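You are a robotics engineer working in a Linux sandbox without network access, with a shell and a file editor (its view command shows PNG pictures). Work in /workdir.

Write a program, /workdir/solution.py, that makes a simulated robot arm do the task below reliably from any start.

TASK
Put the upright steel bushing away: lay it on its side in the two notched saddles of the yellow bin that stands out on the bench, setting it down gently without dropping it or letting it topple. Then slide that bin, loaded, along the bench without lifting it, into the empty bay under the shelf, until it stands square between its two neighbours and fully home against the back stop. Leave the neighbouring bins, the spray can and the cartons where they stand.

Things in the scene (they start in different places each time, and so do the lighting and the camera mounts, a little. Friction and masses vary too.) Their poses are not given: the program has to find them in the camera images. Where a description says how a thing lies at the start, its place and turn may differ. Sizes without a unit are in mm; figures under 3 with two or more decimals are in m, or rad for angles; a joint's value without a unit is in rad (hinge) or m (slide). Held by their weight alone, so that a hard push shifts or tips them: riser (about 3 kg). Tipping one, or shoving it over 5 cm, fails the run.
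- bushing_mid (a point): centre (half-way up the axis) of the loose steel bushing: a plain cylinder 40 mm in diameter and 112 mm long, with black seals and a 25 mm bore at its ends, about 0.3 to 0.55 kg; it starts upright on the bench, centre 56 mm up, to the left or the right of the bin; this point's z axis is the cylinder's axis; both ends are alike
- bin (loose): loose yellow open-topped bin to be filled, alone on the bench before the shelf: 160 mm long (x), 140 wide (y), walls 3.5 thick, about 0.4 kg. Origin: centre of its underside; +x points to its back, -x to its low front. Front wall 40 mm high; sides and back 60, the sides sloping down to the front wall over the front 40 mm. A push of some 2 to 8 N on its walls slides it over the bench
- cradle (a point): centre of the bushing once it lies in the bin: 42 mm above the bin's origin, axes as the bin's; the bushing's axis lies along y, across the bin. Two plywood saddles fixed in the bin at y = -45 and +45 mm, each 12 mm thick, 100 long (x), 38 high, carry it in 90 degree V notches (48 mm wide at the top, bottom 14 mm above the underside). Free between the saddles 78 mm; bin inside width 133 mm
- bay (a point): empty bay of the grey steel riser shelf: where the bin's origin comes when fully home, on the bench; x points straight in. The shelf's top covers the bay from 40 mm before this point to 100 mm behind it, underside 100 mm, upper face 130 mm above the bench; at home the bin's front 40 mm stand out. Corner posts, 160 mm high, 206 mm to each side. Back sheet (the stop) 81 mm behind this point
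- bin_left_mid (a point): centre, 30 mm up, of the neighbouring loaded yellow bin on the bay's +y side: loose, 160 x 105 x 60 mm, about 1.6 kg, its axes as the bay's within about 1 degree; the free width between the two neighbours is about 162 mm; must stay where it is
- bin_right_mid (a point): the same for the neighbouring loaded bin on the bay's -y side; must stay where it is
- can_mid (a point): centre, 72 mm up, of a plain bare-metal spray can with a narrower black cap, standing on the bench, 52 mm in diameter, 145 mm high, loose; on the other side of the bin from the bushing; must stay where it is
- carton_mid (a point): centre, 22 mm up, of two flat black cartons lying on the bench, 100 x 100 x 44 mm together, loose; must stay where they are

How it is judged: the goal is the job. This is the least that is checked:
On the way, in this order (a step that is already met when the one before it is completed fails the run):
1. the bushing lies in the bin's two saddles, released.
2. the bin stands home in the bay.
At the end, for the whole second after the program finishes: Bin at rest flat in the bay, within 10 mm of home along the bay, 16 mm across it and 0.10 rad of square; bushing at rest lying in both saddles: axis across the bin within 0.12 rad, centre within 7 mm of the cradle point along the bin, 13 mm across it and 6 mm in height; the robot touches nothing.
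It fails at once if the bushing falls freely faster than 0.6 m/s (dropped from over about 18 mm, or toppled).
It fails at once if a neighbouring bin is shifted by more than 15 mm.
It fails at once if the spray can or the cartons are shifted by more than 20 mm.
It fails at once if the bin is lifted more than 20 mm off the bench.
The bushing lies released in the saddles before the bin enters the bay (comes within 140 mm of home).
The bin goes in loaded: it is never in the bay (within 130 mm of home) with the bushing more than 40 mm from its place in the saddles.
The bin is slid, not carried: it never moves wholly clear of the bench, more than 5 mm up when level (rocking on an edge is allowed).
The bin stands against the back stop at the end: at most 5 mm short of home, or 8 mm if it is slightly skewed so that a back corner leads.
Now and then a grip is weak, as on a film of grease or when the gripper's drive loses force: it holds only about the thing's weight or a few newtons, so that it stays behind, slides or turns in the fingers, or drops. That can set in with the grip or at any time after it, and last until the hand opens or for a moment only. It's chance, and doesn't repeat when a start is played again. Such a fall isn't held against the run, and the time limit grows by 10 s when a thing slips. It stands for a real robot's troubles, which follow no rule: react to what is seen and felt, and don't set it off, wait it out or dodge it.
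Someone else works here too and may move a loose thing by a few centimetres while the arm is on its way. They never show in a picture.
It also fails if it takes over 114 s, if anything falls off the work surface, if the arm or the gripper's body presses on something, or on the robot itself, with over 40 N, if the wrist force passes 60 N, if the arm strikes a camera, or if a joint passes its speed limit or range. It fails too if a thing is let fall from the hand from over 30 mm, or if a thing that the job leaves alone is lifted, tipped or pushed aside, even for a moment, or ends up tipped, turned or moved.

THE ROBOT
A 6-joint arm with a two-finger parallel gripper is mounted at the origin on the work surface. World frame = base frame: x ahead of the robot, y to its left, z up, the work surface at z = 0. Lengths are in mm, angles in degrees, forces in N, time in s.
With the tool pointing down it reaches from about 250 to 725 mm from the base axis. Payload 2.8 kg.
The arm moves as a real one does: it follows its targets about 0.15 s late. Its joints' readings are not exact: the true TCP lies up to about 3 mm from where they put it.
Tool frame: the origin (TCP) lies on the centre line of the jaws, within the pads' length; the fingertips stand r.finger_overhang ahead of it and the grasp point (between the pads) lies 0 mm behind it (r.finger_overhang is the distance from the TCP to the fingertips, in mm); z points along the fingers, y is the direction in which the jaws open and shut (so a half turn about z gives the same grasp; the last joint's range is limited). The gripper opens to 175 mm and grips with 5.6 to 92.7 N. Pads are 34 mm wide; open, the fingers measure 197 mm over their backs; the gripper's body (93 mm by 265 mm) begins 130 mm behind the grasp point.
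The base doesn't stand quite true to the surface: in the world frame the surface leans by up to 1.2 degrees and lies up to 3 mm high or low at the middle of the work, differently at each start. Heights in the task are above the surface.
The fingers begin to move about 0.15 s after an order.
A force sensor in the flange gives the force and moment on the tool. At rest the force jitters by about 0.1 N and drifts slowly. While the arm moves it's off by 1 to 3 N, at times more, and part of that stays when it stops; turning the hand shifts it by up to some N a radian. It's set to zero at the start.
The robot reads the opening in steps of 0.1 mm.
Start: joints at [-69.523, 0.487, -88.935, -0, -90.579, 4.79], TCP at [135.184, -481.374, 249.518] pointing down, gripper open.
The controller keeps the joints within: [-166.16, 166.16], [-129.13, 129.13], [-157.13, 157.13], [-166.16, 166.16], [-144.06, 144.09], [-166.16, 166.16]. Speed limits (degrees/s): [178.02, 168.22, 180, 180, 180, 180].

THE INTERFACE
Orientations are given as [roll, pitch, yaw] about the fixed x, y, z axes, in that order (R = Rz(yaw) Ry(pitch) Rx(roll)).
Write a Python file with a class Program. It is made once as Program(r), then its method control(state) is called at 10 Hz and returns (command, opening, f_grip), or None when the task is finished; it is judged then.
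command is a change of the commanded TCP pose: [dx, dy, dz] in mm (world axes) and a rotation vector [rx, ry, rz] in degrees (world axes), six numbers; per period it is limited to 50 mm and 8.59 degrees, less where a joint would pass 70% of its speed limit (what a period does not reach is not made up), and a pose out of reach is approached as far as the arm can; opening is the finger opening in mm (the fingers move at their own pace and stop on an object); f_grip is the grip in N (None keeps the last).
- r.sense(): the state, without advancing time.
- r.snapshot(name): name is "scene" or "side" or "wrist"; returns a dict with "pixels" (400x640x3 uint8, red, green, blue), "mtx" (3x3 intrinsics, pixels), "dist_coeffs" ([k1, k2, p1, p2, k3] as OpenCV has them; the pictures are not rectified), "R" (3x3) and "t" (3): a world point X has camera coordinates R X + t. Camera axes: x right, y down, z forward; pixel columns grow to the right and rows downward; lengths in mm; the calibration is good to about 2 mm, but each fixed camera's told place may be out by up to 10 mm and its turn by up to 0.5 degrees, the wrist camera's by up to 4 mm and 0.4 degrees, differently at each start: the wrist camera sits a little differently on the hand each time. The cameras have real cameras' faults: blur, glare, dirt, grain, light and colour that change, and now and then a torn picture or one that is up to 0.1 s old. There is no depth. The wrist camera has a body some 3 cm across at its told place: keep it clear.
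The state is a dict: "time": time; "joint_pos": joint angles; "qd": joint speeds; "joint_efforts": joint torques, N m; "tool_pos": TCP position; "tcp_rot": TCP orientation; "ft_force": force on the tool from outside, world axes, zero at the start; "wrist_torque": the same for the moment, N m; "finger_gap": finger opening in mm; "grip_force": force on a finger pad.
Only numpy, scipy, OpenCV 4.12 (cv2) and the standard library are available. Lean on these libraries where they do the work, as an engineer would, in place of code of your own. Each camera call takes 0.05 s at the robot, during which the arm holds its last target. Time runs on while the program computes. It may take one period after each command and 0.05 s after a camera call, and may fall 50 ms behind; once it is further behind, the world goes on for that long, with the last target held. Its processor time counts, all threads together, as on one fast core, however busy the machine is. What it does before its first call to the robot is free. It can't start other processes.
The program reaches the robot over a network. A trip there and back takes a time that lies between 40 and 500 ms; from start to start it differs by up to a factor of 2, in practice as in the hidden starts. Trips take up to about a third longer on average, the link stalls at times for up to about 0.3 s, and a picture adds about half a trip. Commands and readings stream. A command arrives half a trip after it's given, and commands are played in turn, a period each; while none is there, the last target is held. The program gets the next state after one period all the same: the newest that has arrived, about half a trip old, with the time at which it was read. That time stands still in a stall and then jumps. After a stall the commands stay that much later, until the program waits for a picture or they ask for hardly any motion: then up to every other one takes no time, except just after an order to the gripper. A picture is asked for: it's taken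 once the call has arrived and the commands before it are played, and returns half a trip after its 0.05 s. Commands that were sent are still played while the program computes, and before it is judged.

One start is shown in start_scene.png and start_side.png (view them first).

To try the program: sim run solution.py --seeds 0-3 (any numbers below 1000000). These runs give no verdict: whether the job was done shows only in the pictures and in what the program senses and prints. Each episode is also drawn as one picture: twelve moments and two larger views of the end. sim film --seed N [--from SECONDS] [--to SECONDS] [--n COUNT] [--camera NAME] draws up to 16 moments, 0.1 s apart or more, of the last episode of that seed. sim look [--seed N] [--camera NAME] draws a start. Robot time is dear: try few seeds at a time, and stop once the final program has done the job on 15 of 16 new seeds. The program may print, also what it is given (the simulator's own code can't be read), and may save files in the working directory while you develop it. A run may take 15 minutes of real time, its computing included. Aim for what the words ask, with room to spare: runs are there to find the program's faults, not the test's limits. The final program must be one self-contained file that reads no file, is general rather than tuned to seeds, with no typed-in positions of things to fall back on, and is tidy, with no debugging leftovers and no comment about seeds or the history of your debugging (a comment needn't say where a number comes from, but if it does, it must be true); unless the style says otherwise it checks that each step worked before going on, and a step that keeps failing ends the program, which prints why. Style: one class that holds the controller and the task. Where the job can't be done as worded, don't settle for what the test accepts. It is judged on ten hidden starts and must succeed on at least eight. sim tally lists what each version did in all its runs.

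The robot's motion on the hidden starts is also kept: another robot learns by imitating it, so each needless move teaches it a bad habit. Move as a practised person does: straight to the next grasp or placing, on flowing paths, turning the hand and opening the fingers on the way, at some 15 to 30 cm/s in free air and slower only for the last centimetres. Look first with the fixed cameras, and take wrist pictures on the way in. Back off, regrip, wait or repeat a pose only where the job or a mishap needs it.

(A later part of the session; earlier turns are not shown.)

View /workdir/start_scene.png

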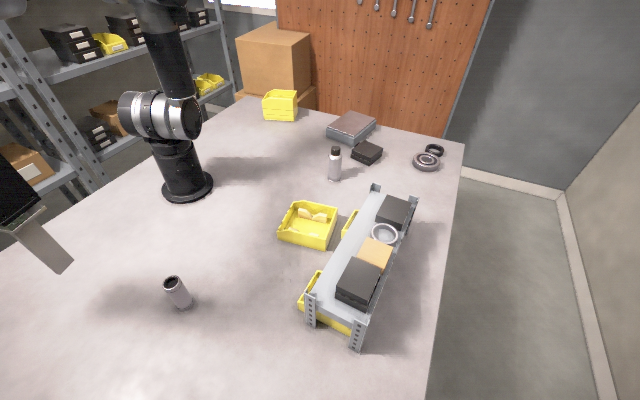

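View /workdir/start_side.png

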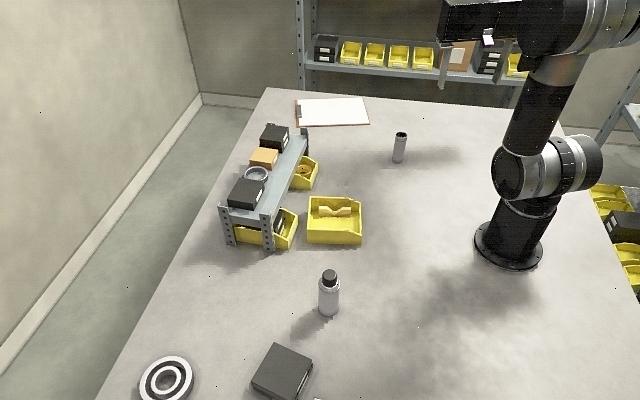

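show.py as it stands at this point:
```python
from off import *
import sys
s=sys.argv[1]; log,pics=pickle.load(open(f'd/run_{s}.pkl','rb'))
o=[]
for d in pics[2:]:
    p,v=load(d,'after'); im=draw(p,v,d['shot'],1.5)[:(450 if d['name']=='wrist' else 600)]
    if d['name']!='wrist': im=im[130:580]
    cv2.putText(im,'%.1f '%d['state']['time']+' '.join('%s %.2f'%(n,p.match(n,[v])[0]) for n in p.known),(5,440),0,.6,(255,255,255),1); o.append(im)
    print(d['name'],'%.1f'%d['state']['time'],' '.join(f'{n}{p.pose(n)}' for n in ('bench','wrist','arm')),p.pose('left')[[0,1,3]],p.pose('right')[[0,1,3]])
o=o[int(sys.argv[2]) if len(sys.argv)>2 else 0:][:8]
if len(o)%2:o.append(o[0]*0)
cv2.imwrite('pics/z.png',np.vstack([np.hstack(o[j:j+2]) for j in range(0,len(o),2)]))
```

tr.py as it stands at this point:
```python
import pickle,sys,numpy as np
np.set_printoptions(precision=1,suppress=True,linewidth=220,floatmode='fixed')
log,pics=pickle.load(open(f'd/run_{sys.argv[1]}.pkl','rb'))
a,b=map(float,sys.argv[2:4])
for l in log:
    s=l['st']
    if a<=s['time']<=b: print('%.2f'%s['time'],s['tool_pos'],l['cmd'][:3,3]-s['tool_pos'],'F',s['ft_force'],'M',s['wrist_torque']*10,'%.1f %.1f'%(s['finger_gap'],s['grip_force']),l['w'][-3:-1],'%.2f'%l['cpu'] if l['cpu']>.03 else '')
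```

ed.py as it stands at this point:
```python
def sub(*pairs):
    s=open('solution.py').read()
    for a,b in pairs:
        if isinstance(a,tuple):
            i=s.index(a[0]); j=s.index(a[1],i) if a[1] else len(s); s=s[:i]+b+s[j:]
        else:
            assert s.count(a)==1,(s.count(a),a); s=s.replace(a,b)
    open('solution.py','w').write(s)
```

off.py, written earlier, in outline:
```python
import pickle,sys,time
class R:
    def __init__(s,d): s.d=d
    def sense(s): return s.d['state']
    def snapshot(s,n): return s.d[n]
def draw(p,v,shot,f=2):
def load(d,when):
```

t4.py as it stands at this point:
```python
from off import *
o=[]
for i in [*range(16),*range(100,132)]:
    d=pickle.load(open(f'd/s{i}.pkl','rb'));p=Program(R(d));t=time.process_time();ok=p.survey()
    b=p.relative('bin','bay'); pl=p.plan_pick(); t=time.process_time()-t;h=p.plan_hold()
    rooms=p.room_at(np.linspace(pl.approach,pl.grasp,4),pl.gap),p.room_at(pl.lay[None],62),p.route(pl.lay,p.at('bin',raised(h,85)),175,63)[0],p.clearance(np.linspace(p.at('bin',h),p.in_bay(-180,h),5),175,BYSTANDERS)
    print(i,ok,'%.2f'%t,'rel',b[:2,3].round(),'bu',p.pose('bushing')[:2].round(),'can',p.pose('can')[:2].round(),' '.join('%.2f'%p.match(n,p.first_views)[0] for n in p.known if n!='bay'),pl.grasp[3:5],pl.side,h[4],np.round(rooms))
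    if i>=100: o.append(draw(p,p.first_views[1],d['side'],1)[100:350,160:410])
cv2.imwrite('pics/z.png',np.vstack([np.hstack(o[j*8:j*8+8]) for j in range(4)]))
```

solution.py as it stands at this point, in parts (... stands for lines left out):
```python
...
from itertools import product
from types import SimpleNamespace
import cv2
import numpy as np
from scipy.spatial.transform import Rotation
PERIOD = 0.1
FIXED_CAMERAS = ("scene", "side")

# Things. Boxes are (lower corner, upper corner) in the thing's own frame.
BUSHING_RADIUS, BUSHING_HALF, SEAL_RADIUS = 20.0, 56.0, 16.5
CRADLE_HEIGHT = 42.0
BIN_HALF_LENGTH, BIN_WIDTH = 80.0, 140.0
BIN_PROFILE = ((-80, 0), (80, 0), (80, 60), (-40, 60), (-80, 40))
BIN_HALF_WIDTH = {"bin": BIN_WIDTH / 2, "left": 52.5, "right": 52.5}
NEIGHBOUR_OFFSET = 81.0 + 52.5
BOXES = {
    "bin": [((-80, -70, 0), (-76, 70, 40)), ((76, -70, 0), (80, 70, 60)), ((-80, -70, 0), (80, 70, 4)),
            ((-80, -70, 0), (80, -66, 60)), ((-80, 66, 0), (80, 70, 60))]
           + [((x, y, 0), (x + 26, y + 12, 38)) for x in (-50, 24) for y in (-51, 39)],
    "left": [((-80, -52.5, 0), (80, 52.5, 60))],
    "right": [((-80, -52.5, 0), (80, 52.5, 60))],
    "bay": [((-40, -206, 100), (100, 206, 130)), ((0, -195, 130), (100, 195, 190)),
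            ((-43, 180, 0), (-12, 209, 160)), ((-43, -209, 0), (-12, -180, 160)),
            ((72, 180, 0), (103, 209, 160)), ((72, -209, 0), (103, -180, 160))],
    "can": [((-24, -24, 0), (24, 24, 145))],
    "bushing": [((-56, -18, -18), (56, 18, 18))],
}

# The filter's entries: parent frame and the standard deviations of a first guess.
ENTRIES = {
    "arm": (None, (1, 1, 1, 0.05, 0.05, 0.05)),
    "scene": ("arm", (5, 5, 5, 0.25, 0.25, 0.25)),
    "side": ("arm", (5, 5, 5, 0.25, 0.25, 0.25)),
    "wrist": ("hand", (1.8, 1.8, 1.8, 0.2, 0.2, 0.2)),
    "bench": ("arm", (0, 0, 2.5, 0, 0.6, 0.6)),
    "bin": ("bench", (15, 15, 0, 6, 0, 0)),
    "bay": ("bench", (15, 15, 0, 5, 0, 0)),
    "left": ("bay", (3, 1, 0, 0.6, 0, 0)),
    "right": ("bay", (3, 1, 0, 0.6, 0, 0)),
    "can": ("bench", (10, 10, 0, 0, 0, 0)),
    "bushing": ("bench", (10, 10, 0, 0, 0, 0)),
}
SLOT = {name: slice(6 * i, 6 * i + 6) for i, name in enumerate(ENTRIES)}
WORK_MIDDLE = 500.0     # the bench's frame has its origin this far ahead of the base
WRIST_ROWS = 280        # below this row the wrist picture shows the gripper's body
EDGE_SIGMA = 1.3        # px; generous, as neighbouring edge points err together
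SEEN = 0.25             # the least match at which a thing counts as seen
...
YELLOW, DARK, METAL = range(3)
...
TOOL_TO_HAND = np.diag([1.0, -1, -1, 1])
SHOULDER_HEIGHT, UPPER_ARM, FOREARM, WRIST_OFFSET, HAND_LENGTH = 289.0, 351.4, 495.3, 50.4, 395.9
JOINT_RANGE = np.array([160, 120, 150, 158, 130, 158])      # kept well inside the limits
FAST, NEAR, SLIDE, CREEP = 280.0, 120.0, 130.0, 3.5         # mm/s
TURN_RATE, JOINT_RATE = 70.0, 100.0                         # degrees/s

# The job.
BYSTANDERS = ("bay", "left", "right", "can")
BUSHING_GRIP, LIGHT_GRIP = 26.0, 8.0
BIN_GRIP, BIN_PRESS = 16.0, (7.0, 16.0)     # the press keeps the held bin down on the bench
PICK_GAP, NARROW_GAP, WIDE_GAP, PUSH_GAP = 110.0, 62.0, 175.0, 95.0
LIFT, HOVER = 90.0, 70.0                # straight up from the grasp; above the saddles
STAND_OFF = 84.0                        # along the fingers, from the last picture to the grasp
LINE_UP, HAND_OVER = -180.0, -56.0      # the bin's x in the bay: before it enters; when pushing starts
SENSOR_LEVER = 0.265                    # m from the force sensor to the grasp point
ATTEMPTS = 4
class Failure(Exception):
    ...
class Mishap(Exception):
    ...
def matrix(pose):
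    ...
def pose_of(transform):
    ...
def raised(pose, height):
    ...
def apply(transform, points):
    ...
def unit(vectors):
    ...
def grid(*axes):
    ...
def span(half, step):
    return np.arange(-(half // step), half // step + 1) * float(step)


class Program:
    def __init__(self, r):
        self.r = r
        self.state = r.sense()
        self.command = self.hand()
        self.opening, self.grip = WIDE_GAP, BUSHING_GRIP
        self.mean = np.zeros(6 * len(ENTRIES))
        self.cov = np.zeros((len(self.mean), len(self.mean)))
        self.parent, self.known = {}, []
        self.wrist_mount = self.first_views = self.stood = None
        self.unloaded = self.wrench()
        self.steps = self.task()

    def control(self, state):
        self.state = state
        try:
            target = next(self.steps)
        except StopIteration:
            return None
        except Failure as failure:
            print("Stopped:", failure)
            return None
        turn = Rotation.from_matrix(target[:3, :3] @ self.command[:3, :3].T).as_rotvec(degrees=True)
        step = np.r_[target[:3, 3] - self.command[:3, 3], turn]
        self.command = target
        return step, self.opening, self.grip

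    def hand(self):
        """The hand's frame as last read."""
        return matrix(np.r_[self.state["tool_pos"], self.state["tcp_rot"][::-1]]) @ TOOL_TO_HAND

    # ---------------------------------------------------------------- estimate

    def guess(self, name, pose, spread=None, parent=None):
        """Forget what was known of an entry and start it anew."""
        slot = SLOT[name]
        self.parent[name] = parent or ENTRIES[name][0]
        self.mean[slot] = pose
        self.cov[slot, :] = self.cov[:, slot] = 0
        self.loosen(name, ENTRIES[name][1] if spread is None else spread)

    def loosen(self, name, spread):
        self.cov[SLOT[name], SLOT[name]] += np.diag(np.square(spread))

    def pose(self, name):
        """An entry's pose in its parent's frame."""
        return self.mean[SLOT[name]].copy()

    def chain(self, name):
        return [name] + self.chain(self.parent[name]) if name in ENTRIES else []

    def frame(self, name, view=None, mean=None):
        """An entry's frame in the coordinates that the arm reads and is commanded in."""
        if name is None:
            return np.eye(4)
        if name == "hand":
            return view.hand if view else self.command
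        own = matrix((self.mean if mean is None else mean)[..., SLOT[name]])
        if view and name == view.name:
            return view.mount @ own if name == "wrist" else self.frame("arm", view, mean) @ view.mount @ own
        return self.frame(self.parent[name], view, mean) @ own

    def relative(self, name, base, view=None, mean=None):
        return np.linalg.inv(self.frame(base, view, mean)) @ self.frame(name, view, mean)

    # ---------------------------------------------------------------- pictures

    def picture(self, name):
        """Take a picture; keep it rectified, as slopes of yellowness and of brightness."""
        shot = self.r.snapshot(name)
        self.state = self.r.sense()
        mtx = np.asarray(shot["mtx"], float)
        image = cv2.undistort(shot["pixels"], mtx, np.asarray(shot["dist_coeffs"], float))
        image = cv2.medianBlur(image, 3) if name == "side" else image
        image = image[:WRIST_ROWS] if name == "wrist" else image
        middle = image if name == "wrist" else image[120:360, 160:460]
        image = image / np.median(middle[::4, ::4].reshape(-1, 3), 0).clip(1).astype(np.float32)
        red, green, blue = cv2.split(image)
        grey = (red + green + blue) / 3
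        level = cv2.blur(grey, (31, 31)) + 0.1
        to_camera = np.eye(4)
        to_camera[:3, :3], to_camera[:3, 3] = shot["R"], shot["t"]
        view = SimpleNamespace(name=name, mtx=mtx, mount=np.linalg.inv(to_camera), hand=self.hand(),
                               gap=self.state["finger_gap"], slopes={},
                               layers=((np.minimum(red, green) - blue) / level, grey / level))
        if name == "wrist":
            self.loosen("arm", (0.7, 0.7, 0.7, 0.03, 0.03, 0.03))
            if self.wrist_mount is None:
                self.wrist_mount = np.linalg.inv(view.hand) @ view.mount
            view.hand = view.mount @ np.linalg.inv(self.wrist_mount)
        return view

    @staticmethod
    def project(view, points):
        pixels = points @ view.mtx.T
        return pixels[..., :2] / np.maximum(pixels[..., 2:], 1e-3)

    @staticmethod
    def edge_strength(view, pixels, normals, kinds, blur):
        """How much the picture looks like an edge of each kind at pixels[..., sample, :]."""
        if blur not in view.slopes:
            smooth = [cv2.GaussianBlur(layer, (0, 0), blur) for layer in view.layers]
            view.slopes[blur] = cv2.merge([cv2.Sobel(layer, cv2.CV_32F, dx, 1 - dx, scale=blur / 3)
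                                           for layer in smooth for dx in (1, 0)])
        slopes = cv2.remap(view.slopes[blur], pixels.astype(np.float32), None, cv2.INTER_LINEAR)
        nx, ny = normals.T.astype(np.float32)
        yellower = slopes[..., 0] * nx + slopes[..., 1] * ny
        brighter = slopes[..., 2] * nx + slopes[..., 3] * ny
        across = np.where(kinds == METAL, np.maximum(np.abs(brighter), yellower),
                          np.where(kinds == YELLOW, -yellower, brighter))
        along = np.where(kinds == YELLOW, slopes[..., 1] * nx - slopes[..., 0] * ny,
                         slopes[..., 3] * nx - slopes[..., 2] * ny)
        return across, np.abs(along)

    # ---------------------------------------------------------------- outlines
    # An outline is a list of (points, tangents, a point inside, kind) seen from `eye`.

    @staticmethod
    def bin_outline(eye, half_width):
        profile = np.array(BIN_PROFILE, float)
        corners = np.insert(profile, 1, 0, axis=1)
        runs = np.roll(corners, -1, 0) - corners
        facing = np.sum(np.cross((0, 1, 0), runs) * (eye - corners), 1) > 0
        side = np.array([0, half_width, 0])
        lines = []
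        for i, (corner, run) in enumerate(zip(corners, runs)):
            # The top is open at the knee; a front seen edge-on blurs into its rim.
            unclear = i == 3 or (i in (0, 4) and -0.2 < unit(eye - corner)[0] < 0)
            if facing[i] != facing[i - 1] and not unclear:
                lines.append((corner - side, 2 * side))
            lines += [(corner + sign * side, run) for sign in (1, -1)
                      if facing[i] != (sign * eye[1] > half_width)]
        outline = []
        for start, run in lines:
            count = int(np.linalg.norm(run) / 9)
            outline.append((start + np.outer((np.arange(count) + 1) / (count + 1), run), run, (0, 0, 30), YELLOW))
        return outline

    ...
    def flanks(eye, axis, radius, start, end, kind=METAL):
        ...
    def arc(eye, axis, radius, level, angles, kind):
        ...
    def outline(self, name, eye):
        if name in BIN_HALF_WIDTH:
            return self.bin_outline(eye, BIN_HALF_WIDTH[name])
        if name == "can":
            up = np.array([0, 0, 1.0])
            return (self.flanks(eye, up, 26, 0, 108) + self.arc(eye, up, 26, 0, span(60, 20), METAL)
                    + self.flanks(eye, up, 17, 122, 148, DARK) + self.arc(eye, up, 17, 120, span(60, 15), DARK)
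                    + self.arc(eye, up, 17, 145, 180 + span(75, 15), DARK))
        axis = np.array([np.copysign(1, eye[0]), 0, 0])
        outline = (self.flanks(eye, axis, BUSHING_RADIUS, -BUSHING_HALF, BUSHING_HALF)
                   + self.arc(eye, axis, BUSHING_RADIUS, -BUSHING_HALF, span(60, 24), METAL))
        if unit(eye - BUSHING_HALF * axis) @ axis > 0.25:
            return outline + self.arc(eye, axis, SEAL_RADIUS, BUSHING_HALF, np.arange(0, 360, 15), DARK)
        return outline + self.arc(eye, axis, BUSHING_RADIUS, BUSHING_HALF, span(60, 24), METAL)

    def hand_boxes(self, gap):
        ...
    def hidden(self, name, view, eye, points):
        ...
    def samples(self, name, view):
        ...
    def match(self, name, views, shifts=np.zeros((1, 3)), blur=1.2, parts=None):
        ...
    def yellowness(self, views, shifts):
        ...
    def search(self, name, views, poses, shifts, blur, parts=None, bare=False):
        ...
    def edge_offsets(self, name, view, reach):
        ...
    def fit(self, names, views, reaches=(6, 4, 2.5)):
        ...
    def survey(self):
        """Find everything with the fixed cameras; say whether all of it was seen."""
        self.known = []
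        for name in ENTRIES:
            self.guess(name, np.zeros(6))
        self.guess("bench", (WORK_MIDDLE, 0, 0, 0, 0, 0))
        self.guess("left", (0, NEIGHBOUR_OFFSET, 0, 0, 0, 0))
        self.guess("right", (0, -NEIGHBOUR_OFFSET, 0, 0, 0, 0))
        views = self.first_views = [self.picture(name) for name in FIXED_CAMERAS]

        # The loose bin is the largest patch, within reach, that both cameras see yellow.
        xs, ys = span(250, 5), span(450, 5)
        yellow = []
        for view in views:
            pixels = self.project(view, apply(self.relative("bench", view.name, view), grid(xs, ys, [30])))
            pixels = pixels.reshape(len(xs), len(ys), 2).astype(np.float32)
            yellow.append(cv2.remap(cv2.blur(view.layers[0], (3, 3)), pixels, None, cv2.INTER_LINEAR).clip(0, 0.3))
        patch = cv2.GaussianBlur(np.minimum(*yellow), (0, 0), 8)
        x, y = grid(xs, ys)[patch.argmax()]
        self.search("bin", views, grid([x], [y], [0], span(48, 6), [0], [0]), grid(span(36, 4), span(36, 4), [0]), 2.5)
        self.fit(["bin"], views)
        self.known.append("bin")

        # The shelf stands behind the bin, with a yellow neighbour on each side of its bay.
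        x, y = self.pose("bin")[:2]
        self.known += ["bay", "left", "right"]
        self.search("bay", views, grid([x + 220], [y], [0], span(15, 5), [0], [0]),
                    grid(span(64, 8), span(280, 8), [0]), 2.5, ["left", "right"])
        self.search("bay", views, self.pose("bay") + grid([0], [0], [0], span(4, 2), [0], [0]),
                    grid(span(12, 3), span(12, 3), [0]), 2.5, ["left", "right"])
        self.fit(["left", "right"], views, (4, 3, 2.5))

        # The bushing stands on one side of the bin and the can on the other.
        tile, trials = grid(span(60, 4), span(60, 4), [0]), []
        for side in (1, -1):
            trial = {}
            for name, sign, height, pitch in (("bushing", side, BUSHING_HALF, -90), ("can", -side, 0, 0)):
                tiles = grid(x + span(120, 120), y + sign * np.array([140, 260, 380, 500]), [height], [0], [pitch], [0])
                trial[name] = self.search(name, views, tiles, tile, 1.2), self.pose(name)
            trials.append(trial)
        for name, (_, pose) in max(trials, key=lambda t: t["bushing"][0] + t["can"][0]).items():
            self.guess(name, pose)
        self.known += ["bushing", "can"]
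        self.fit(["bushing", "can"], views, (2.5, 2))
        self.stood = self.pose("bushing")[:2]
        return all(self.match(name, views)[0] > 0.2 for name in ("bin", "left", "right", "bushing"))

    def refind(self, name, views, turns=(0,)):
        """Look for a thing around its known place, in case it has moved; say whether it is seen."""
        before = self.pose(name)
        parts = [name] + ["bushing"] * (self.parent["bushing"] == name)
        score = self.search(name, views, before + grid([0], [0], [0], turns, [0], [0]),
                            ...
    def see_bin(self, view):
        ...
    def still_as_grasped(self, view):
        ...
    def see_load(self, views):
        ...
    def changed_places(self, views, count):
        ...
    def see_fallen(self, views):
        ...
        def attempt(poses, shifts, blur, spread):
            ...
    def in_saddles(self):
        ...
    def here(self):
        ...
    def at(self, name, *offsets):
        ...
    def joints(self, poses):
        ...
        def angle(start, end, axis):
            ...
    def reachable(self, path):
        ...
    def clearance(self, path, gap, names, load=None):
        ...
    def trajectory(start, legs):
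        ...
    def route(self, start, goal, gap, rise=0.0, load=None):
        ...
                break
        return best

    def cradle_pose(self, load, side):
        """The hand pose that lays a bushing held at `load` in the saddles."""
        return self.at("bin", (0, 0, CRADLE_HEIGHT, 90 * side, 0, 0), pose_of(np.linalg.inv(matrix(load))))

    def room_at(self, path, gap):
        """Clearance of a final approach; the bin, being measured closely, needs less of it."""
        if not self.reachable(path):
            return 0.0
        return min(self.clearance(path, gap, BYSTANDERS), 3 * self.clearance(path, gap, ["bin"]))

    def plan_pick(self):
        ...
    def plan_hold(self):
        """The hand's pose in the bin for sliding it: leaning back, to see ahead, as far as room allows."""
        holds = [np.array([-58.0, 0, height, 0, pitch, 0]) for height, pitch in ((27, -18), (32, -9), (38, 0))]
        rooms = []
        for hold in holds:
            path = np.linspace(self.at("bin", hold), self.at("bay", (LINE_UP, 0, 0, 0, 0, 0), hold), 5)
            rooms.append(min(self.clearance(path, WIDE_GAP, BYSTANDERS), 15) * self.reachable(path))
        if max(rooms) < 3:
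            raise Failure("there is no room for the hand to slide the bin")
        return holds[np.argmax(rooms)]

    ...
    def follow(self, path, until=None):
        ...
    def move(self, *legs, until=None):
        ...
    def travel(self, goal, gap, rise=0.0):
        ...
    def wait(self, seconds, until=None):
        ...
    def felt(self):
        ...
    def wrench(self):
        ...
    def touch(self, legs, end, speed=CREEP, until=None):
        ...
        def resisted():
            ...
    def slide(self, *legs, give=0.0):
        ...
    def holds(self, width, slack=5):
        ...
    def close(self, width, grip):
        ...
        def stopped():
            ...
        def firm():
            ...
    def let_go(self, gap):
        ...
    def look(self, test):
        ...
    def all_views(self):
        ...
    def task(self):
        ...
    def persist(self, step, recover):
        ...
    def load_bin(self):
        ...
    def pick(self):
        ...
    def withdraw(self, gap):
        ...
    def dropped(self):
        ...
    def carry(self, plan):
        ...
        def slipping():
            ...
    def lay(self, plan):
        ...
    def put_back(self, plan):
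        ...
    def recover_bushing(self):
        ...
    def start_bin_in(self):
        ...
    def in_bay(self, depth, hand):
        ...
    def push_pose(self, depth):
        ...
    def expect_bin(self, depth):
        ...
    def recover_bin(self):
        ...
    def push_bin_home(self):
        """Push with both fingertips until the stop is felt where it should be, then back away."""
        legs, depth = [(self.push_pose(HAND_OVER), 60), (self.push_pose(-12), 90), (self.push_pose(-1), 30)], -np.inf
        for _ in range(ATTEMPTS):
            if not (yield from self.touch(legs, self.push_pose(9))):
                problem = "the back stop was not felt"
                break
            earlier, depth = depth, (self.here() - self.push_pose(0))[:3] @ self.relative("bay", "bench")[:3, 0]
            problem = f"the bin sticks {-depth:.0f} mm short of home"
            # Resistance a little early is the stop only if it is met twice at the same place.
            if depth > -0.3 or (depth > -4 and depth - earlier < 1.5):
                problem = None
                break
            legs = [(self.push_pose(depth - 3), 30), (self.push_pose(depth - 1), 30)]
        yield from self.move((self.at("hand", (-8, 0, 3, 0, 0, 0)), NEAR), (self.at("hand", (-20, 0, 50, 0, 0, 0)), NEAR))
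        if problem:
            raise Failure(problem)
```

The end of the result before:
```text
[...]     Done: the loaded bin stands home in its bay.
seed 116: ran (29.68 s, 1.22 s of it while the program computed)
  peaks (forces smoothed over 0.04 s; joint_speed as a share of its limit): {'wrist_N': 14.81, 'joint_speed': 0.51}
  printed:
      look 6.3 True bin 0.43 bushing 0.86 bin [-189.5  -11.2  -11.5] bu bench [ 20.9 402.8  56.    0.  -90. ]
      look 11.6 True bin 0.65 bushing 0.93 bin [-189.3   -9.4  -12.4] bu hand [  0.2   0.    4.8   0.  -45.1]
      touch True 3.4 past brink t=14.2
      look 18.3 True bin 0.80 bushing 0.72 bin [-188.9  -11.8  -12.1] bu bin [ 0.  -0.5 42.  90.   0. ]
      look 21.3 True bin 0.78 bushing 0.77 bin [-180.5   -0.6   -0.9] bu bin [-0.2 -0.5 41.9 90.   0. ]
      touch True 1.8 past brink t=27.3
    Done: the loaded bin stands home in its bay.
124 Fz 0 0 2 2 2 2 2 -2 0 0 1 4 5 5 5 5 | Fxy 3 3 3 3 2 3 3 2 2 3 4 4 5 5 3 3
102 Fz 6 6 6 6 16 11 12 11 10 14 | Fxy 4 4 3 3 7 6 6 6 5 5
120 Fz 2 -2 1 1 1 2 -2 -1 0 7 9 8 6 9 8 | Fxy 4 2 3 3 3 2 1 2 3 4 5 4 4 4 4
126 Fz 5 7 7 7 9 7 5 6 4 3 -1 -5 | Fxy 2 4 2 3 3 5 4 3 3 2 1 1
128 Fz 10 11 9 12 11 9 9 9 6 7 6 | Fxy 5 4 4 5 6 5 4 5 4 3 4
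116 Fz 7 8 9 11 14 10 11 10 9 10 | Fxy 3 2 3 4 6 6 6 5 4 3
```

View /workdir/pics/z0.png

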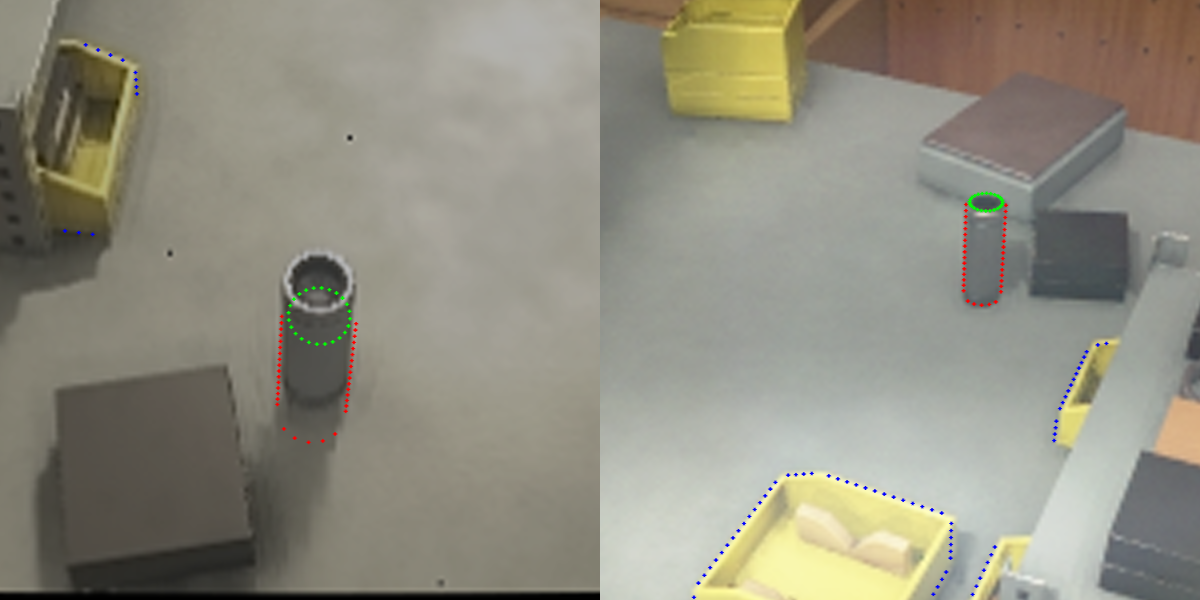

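```bash
cd /workdir; python3 show.py 124; python3 tr.py 120 23.6 25 | cut -c1-100;python3 tr.py 102 23.8 25.2 | cut -c1-100
```

View /workdir/pics/z.png

```text
wrist 5.8 bench[500.    0.   -1.    0.    0.1   0.1] wrist[-0.1 -0.2 -0.5 -0.   0.   0. ] arm[ 0.   0.  -0.2  0.   0.  -0. ] [  0.  133.5   0. ] [   0.  -133.5   -0. ]
wrist 11.0 bench[500.    0.   -1.2   0.    0.3   0.2] wrist[-0.5 -0.9 -1.7 -0.   0.1 -0. ] arm[-0.  -0.8 -0.3 -0.   0.   0. ] [ -0.2 133.7   0. ] [   0.3 -133.7   -0.1]
wrist 17.7 bench[500.    0.   -1.1   0.    0.7   0.2] wrist[-0.1 -1.  -2.5  0.   0.   0. ] arm[ 0.2 -0.9 -0.7 -0.   0.   0. ] [  0.3 133.6   0.1] [  -0.3 -133.7   -0. ]
wrist 21.6 bench[500.    0.   -1.1   0.    0.7   0.2] wrist[-0.3 -1.  -2.4  0.   0.1  0. ] arm[ 0.2 -1.3 -0.8 -0.   0.   0. ] [  0.1 133.5   0. ] [  -0.  -133.5   -0. ]
23.66 [ 606.5 -156.5   24.7] [ 5.6  0.4 -0.5] F [-3.8 -0.2  1.8] M [-0.3 10.7 -0.2] 95.0 1.2 ['touch
23.77 [ 609.0 -156.4   24.7] [ 3.5  0.4 -0.5] F [-3.1 -0.1  1.1] M [-0.1 10.8 -0.2] 95.0 1.1 ['touch
23.88 [ 610.5 -156.4   24.7] [ 2.3  0.3 -0.5] F [-3.2 -0.4  1.0] M [-0.2 11.0 -0.2] 95.0 1.1 ['touch
23.97 [ 611.3 -156.4   24.8] [ 1.9  0.3 -0.5] F [-3.3 -0.6  0.4] M [-0.1 11.3 -0.3] 95.0 1.1 ['touch
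24.07 [ 611.8 -156.4   24.8] [ 1.7  0.3 -0.5] F [-3.1 -0.5  0.2] M [-0.1 11.5 -0.3] 95.0 1.0 ['touch
24.17 [ 612.0 -156.4   24.7] [ 1.9  0.3 -0.5] F [-4.2 -0.7  0.7] M [-0.5 14.0 -0.3] 95.0 1.7 ['touch
24.27 [ 612.1 -156.4   24.7] [-0.0  0.3 -0.4] F [-6.8 -0.7  2.4] M [-0.2 18.2 -0.3] 95.0 2.8 ['touch
24.36 [ 612.1 -156.4   24.6] [-1.5  0.2  0.1] F [-8.7 -0.4  4.5] M [-0.2 21.3 -0.5] 95.0 3.7 ['push_
24.47 [ 612.2 -156.4   24.6] [-6.2  0.1  2.7] F [-10.5  -0.3   6.1] M [-0.1 24.4 -0.4] 95.0 4.7 ['pu
24.57 [ 612.2 -156.4   24.6] [-13.2   0.0   9.0] F [-11.6  -0.3   7.0] M [-0.1 25.7 -0.4] 95.0 5.1 [
24.68 [ 612.2 -156.4   24.6] [-20.1  -0.1  18.2] F [-11.2  -0.1   7.2] M [ 0.0 25.1 -0.3] 95.0 5.1 [
24.76 [ 611.8 -156.3   24.7] [-25.9  -0.2  27.9] F [-0.7 -1.2  0.1] M [-1.0  6.2 -0.6] 95.0 0.1 ['pu
24.84 [ 609.7 -155.8   25.5] [-28.7  -0.8  35.0] F [-0.3 -0.1 -0.3] M [ 0.1  6.1 -0.1] 95.0 0.0 ['pu
24.98 [ 602.6 -155.4   31.6] [-24.2  -1.2  33.0] F [ 0.0 -0.4 -1.7] M [ 0.3  6.5 -0.1] 95.0 0.0 ['pu
23.80 [580.5   0.9  22.0] [ 7.6  0.1 -0.2] F [-2.9 -0.4  1.1] M [-0.0 11.7  0.0] 95.0 1.3 ['touch:73
23.89 [583.4   0.9  22.1] [ 5.1  0.1 -0.3] F [-2.3 -0.3 -0.0] M [-0.1 12.3 -0.0] 95.0 1.1 ['touch:73
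23.99 [585.8   0.8  22.2] [ 3.0  0.1 -0.4] F [-2.2 -0.4 -1.4] M [ 0.1 12.5  0.0] 95.0 1.0 ['touch:73
24.09 [587.4   0.8  22.2] [ 1.8  0.2 -0.4] F [-1.9 -0.5 -2.0] M [ 0.2 12.7  0.0] 95.0 0.9 ['touch:73
24.19 [588.3   0.8  22.3] [ 1.3  0.2 -0.5] F [-1.9 -0.2 -2.2] M [ 0.2 13.1  0.1] 95.0 0.9 ['touch:73
24.29 [588.8   0.8  22.4] [ 1.1  0.2 -0.7] F [-2.1 -0.2 -2.1] M [ 0.2 13.1  0.1] 95.0 0.9 ['touch:73
24.39 [589.0   0.7  22.4] [ 1.3  0.2 -0.6] F [-4.0  0.3 -0.8] M [ 0.9 16.7  0.6] 95.0 1.8 ['touch:73
24.50 [589.0   0.7  22.3] [ 0.0  0.2 -0.6] F [-5.7  0.1  0.6] M [ 1.0 19.8  0.7] 95.0 2.7 ['touch:10
24.59 [589.1   0.7  22.3] [-1.5  0.3 -0.0] F [-7.8  0.5  2.9] M [ 2.0 22.8  1.2] 95.0 3.7 ['push_bin
24.68 [589.1   0.7  22.2] [-6.2  0.5  2.6] F [-9.4  0.4  4.5] M [ 2.6 25.8  1.3] 95.0 4.6 ['push_bin
24.79 [589.2   0.7  22.2] [-13.2   0.7   8.9] F [-10.3   0.6   5.3] M [ 3.0 27.0  1.6] 95.0 5.1 ['pu
24.89 [589.2   0.7  22.2] [-20.1   0.9  18.1] F [-10.2   0.3   5.5] M [ 3.1 26.8  1.5] 95.0 5.0 ['pu
25.00 [588.5   0.6  22.8] [-25.6   1.2  27.3] F [ 0.4  0.1 -0.5] M [ 0.0  5.7 -0.0] 95.0 0.0 ['push_
25.09 [585.6   0.3  25.2] [-27.6   1.6  32.7] F [ 1.2  0.6 -0.8] M [0.1 5.5 0.0] 95.0 0.0 ['push_bin
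25.20 [577.5  -0.4  31.3] [-22.2   2.4  30.8] F [ 0.2 -0.5 -1.5] M [-0.2  6.9 -0.1] 95.0 0.0 ['push_
```

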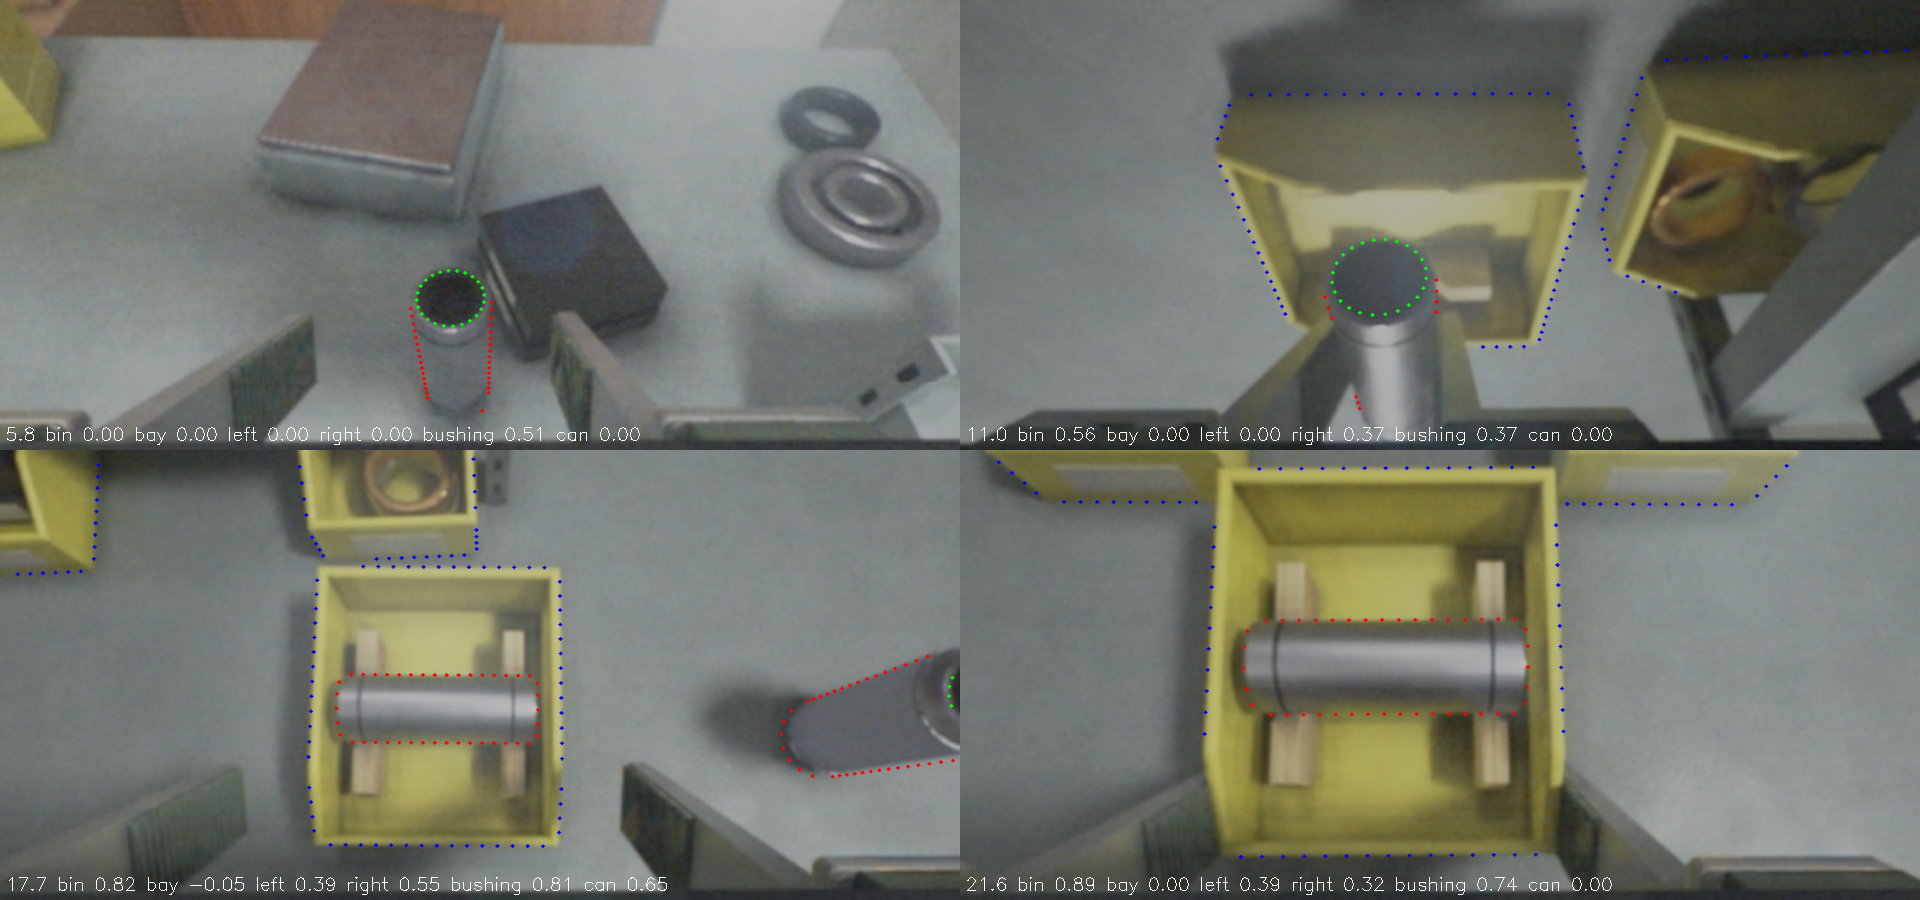

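```bash
cd /workdir; python3 - <<'E'
from ed import sub
sub(
(("    def bin_outline","    @staticmethod\n    def flanks"),'''    def prism_outline(eye, profile, half_width, kind, unclear=()):
        """The silhouette of an (x, z) profile drawn out along y, less the `unclear` cross edges."""
        corners = np.insert(np.array(profile, float), 1, 0, axis=1)
        runs = np.roll(corners, -1, 0) - corners
        facing = np.sum(np.cross((0, 1, 0), runs) * (eye - corners), 1) > 0
        side = np.array([0, half_width, 0])
        lines = []
        for i, (corner, run) in enumerate(zip(corners, runs)):
            if facing[i] != facing[i - 1] and i not in unclear:
                lines.append((corner - side, 2 * side))
            lines += [(corner + sign * side, run) for sign in (1, -1)
                      if facing[i] != (sign * eye[1] > half_width)]
        outline = []
        for start, run in lines:
            shares = np.linspace(0, 1, 2 + int(np.linalg.norm(run) / 9))[1:-1]
            outline.append((start + np.outer(shares, run), run, corners.mean(0), kind))
        return outline

'''),
('''            return self.bin_outline(eye, BIN_HALF_WIDTH[name])
''','''            # The top is open at the knee, and a front seen edge-on blurs into its rim.
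            edge_on = -0.2 < unit(eye - (-BIN_HALF_LENGTH, 0, 20))[0] < 0
            return self.prism_outline(eye, BIN_PROFILE, BIN_HALF_WIDTH[name], YELLOW, (0, 3, 4) if edge_on else (3,))
        if name == "cartons":
            return self.prism_outline(eye, CARTON_PROFILE, 50, DARK)
'''),
("BIN_HALF_WIDTH = {","CARTON_PROFILE = ((-50, 0), (50, 0), (50, 44), (-50, 44))\nBIN_HALF_WIDTH = {"),
('''    "bushing": [((-56''','''    "cartons": [((-52, -52, 0), (52, 52, 44))],
    "bushing": [((-56'''),
('''    "bushing": ("bench",''','''    "cartons": ("bench", (10, 10, 0, 8, 0, 0)),
    "bushing": ("bench",'''),
('BYSTANDERS = ("bay", "left", "right", "can")\n',''),
("self.clearance(path, gap, BYSTANDERS)","self.clearance(path, gap, self.bystanders())"),
("self.clearance(path, WIDE_GAP, BYSTANDERS)","self.clearance(path, WIDE_GAP, self.bystanders())"),
("    def room_at(",'''    def bystanders(self):
        return [name for name in self.known if name not in ("bin", "bushing")]

    def room_at('''),
('''        self.stood = self.pose("bushing")[:2]
''','''        self.stood = self.pose("bushing")[:2]

        # The cartons are low: they matter only if they lie beside the bushing.
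        turns = grid(self.stood[:1], self.stood[1:], [0], np.arange(0, 90, 15), [0], [0])
        if self.search("cartons", views, turns, grid(span(175, 7), span(175, 7), [0]), 2.5) > 1.5 * SEEN:
            self.fit(["cartons"], views, (4, 2.5))
            self.known.append("cartons")
'''),
("(self.push_pose(-1), 30)]","(self.push_pose(-1.5), 30)]"),("if depth > -0.3 or","if depth > -1.5 or"),
)
E
cat > t4.py <<'E'
from off import *
o=[]
for i in [*range(16),*range(100,132)]:
    d=pickle.load(open(f'd/s{i}.pkl','rb'));p=Program(R(d));t=time.process_time();ok=p.survey()
    pl=p.plan_pick(); t=time.process_time()-t
    c='cartons' in p.known
    print(i,ok,'%.2f'%t,c,'%.2f'%p.match('cartons',p.first_views,blur=2.5)[0],p.pose('cartons')[:2].round(),p.stood.round(),pl.grasp[3:5],pl.side,round(p.room_at(np.linspace(pl.approach,pl.grasp,4),pl.gap)))
    if p.stood[1]>0 or c: o.append(draw(p,p.first_views[1],d['side'],1)[150:400,170:420])
o+=[o[0]*0]*(-len(o)%7)
cv2.imwrite('pics/z.png',np.vstack([np.hstack(o[j:j+7]) for j in range(0,len(o),7)]))
E
OMP_NUM_THREADS=1 python3 t4.py
```

View /workdir/pics/z.png

```text
0 True 0.86 True 0.70 [ 44. 449.] [ 56. 304.] [ 75. -45.] 1 40
1 True 0.90 False 0.00 [  45. -305.] [  66. -284.] [-60. -45.] -1 28
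2 True 0.83 False -0.24 [ 160. -113.] [  48. -253.] [ 30. -45.] 1 50
3 True 0.81 True 0.84 [ 64. 424.] [-116.  336.] [105. -45.] 1 50
4 True 0.90 False -0.07 [  51. -359.] [   9. -317.] [-90. -45.] -1 36
5 True 0.84 False 0.16 [ 61. 394.] [-51. 219.] [ 90. -45.] 1 50
6 True 0.87 True 0.74 [ 73. 468.] [-76. 288.] [105. -45.] 1 50
7 True 0.89 True 0.80 [ 57. 426.] [ 64. 246.] [ 75. -45.] 1 24
8 True 0.87 False -0.03 [  16. -443.] [ -26. -422.] [-120.  -45.] -1 50
9 True 0.93 False 0.06 [   2. -361.] [  23. -340.] [ 30. -52.] 1 50
10 True 0.86 True 0.54 [ 19. 420.] [-113.  237.] [105. -45.] 1 50
11 True 0.86 False 0.20 [100. 381.] [-26. 206.] [ 90. -45.] 1 50
12 True 0.87 False 0.07 [-133.  256.] [-98. 235.] [105. -45.] 1 50
13 True 0.94 False 0.05 [ -69. -404.] [ -41. -383.] [-90. -45.] -1 36
14 True 0.89 False -0.08 [  -8. -161.] [  34. -161.] [ 45. -45.] 1 50
15 True 0.83 True 0.64 [ 83. 408.] [-99. 246.] [105. -45.] 1 50
100 True 0.81 False 0.17 [  88. -453.] [  60. -376.] [-15. -45.] 1 50
101 True 0.80 False 0.03 [-166. -275.] [ -54. -310.] [ 30. -45.] 1 50
102 True 0.88 False -0.07 [ -72. -448.] [ -37. -427.] [ 30. -60.] 1 50
103 True 0.81 False -0.05 [ -53. -421.] [ -25. -393.] [-105.  -45.] -1 50
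104 True 0.75 True 0.53 [ 65. 454.] [  9. 268.] [ 90. -45.] 1 30
105 True 0.85 True 0.69 [  9. 423.] [-35. 328.] [ 75. -45.] 1 30
106 True 1.29 True 0.95 [ 67. 421.] [-51. 406.] [150. -45.] -1 8
107 True 0.81 False 0.14 [-110. -348.] [-145. -306.] [ 30. -45.] 1 50
108 True 0.77 False -0.05 [-160.  184.] [-125.  212.] [105. -45.] 1 50
109 True 0.72 True 0.74 [ 60. 410.] [-11. 226.] [ 90. -45.] 1 42
110 True 0.79 False 0.02 [  59. -327.] [  87. -320.] [ 15. -45.] 1 50
111 True 0.78 False -0.01 [ -91. -423.] [ -63. -395.] [-15. -45.] 1 50
112 True 0.81 True 0.86 [ 22. 410.] [-161.  359.] [120. -45.] 1 50
113 True 0.83 True 0.76 [ 16. 400.] [ 34. 284.] [ 75. -45.] 1 28
114 True 0.77 False -0.05 [-64. 145.] [-36. 180.] [ 90. -45.] 1 50
115 True 0.90 False 0.00 [-190. -386.] [-155. -365.] [ 30. -45.] 1 50
116 True 1.05 True 0.95 [113. 476.] [ 16. 402.] [  0. -45.] -1 26
117 True 1.02 False 0.08 [-141. -411.] [-106. -397.] [-90. -45.] -1 50
118 True 0.89 False 0.01 [ 267. -124.] [  99. -278.] [ 30. -45.] 1 50
119 True 0.86 False 0.10 [ 116. -447.] [  -3. -433.] [-105.  -45.] -1 31
120 True 1.16 False -0.04 [-47. 192.] [-82. 213.] [-75. -45.] -1 50
121 True 0.88 False -0.05 [-160. -235.] [-118. -228.] [ 45. -45.] 1 50
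122 True 0.90 False -0.04 [ -77. -418.] [ -42. -334.] [ 30. -45.] 1 50
123 True 0.94 False -0.03 [ 162. -305.] [  36. -263.] [ 45. -52.] 1 50
124 True 0.92 True 0.60 [ 55. 495.] [-29. 422.] [ 60. -45.] 1 25
125 True 1.11 True 0.72 [ 17. 451.] [-17. 329.] [-60. -45.] -1 20
126 True 0.91 False 0.07 [ -18. -193.] [   3. -137.] [-90. -45.] -1 21
127 True 1.07 True 0.80 [139. 469.] [ 43. 364.] [  0. -45.] -1 28
128 True 0.97 False 0.15 [ 275. -506.] [ 114. -331.] [ 30. -60.] 1 50
129 True 1.01 False -0.01 [-178. -326.] [-150. -305.] [ 45. -52.] 1 50
130 True 0.88 True 0.84 [ 50. 391.] [-92. 272.] [105. -45.] 1 45
131 True 0.88 False 0.10 [ 97. 142.] [ 62. 156.] [ 75. -45.] 1 27
```

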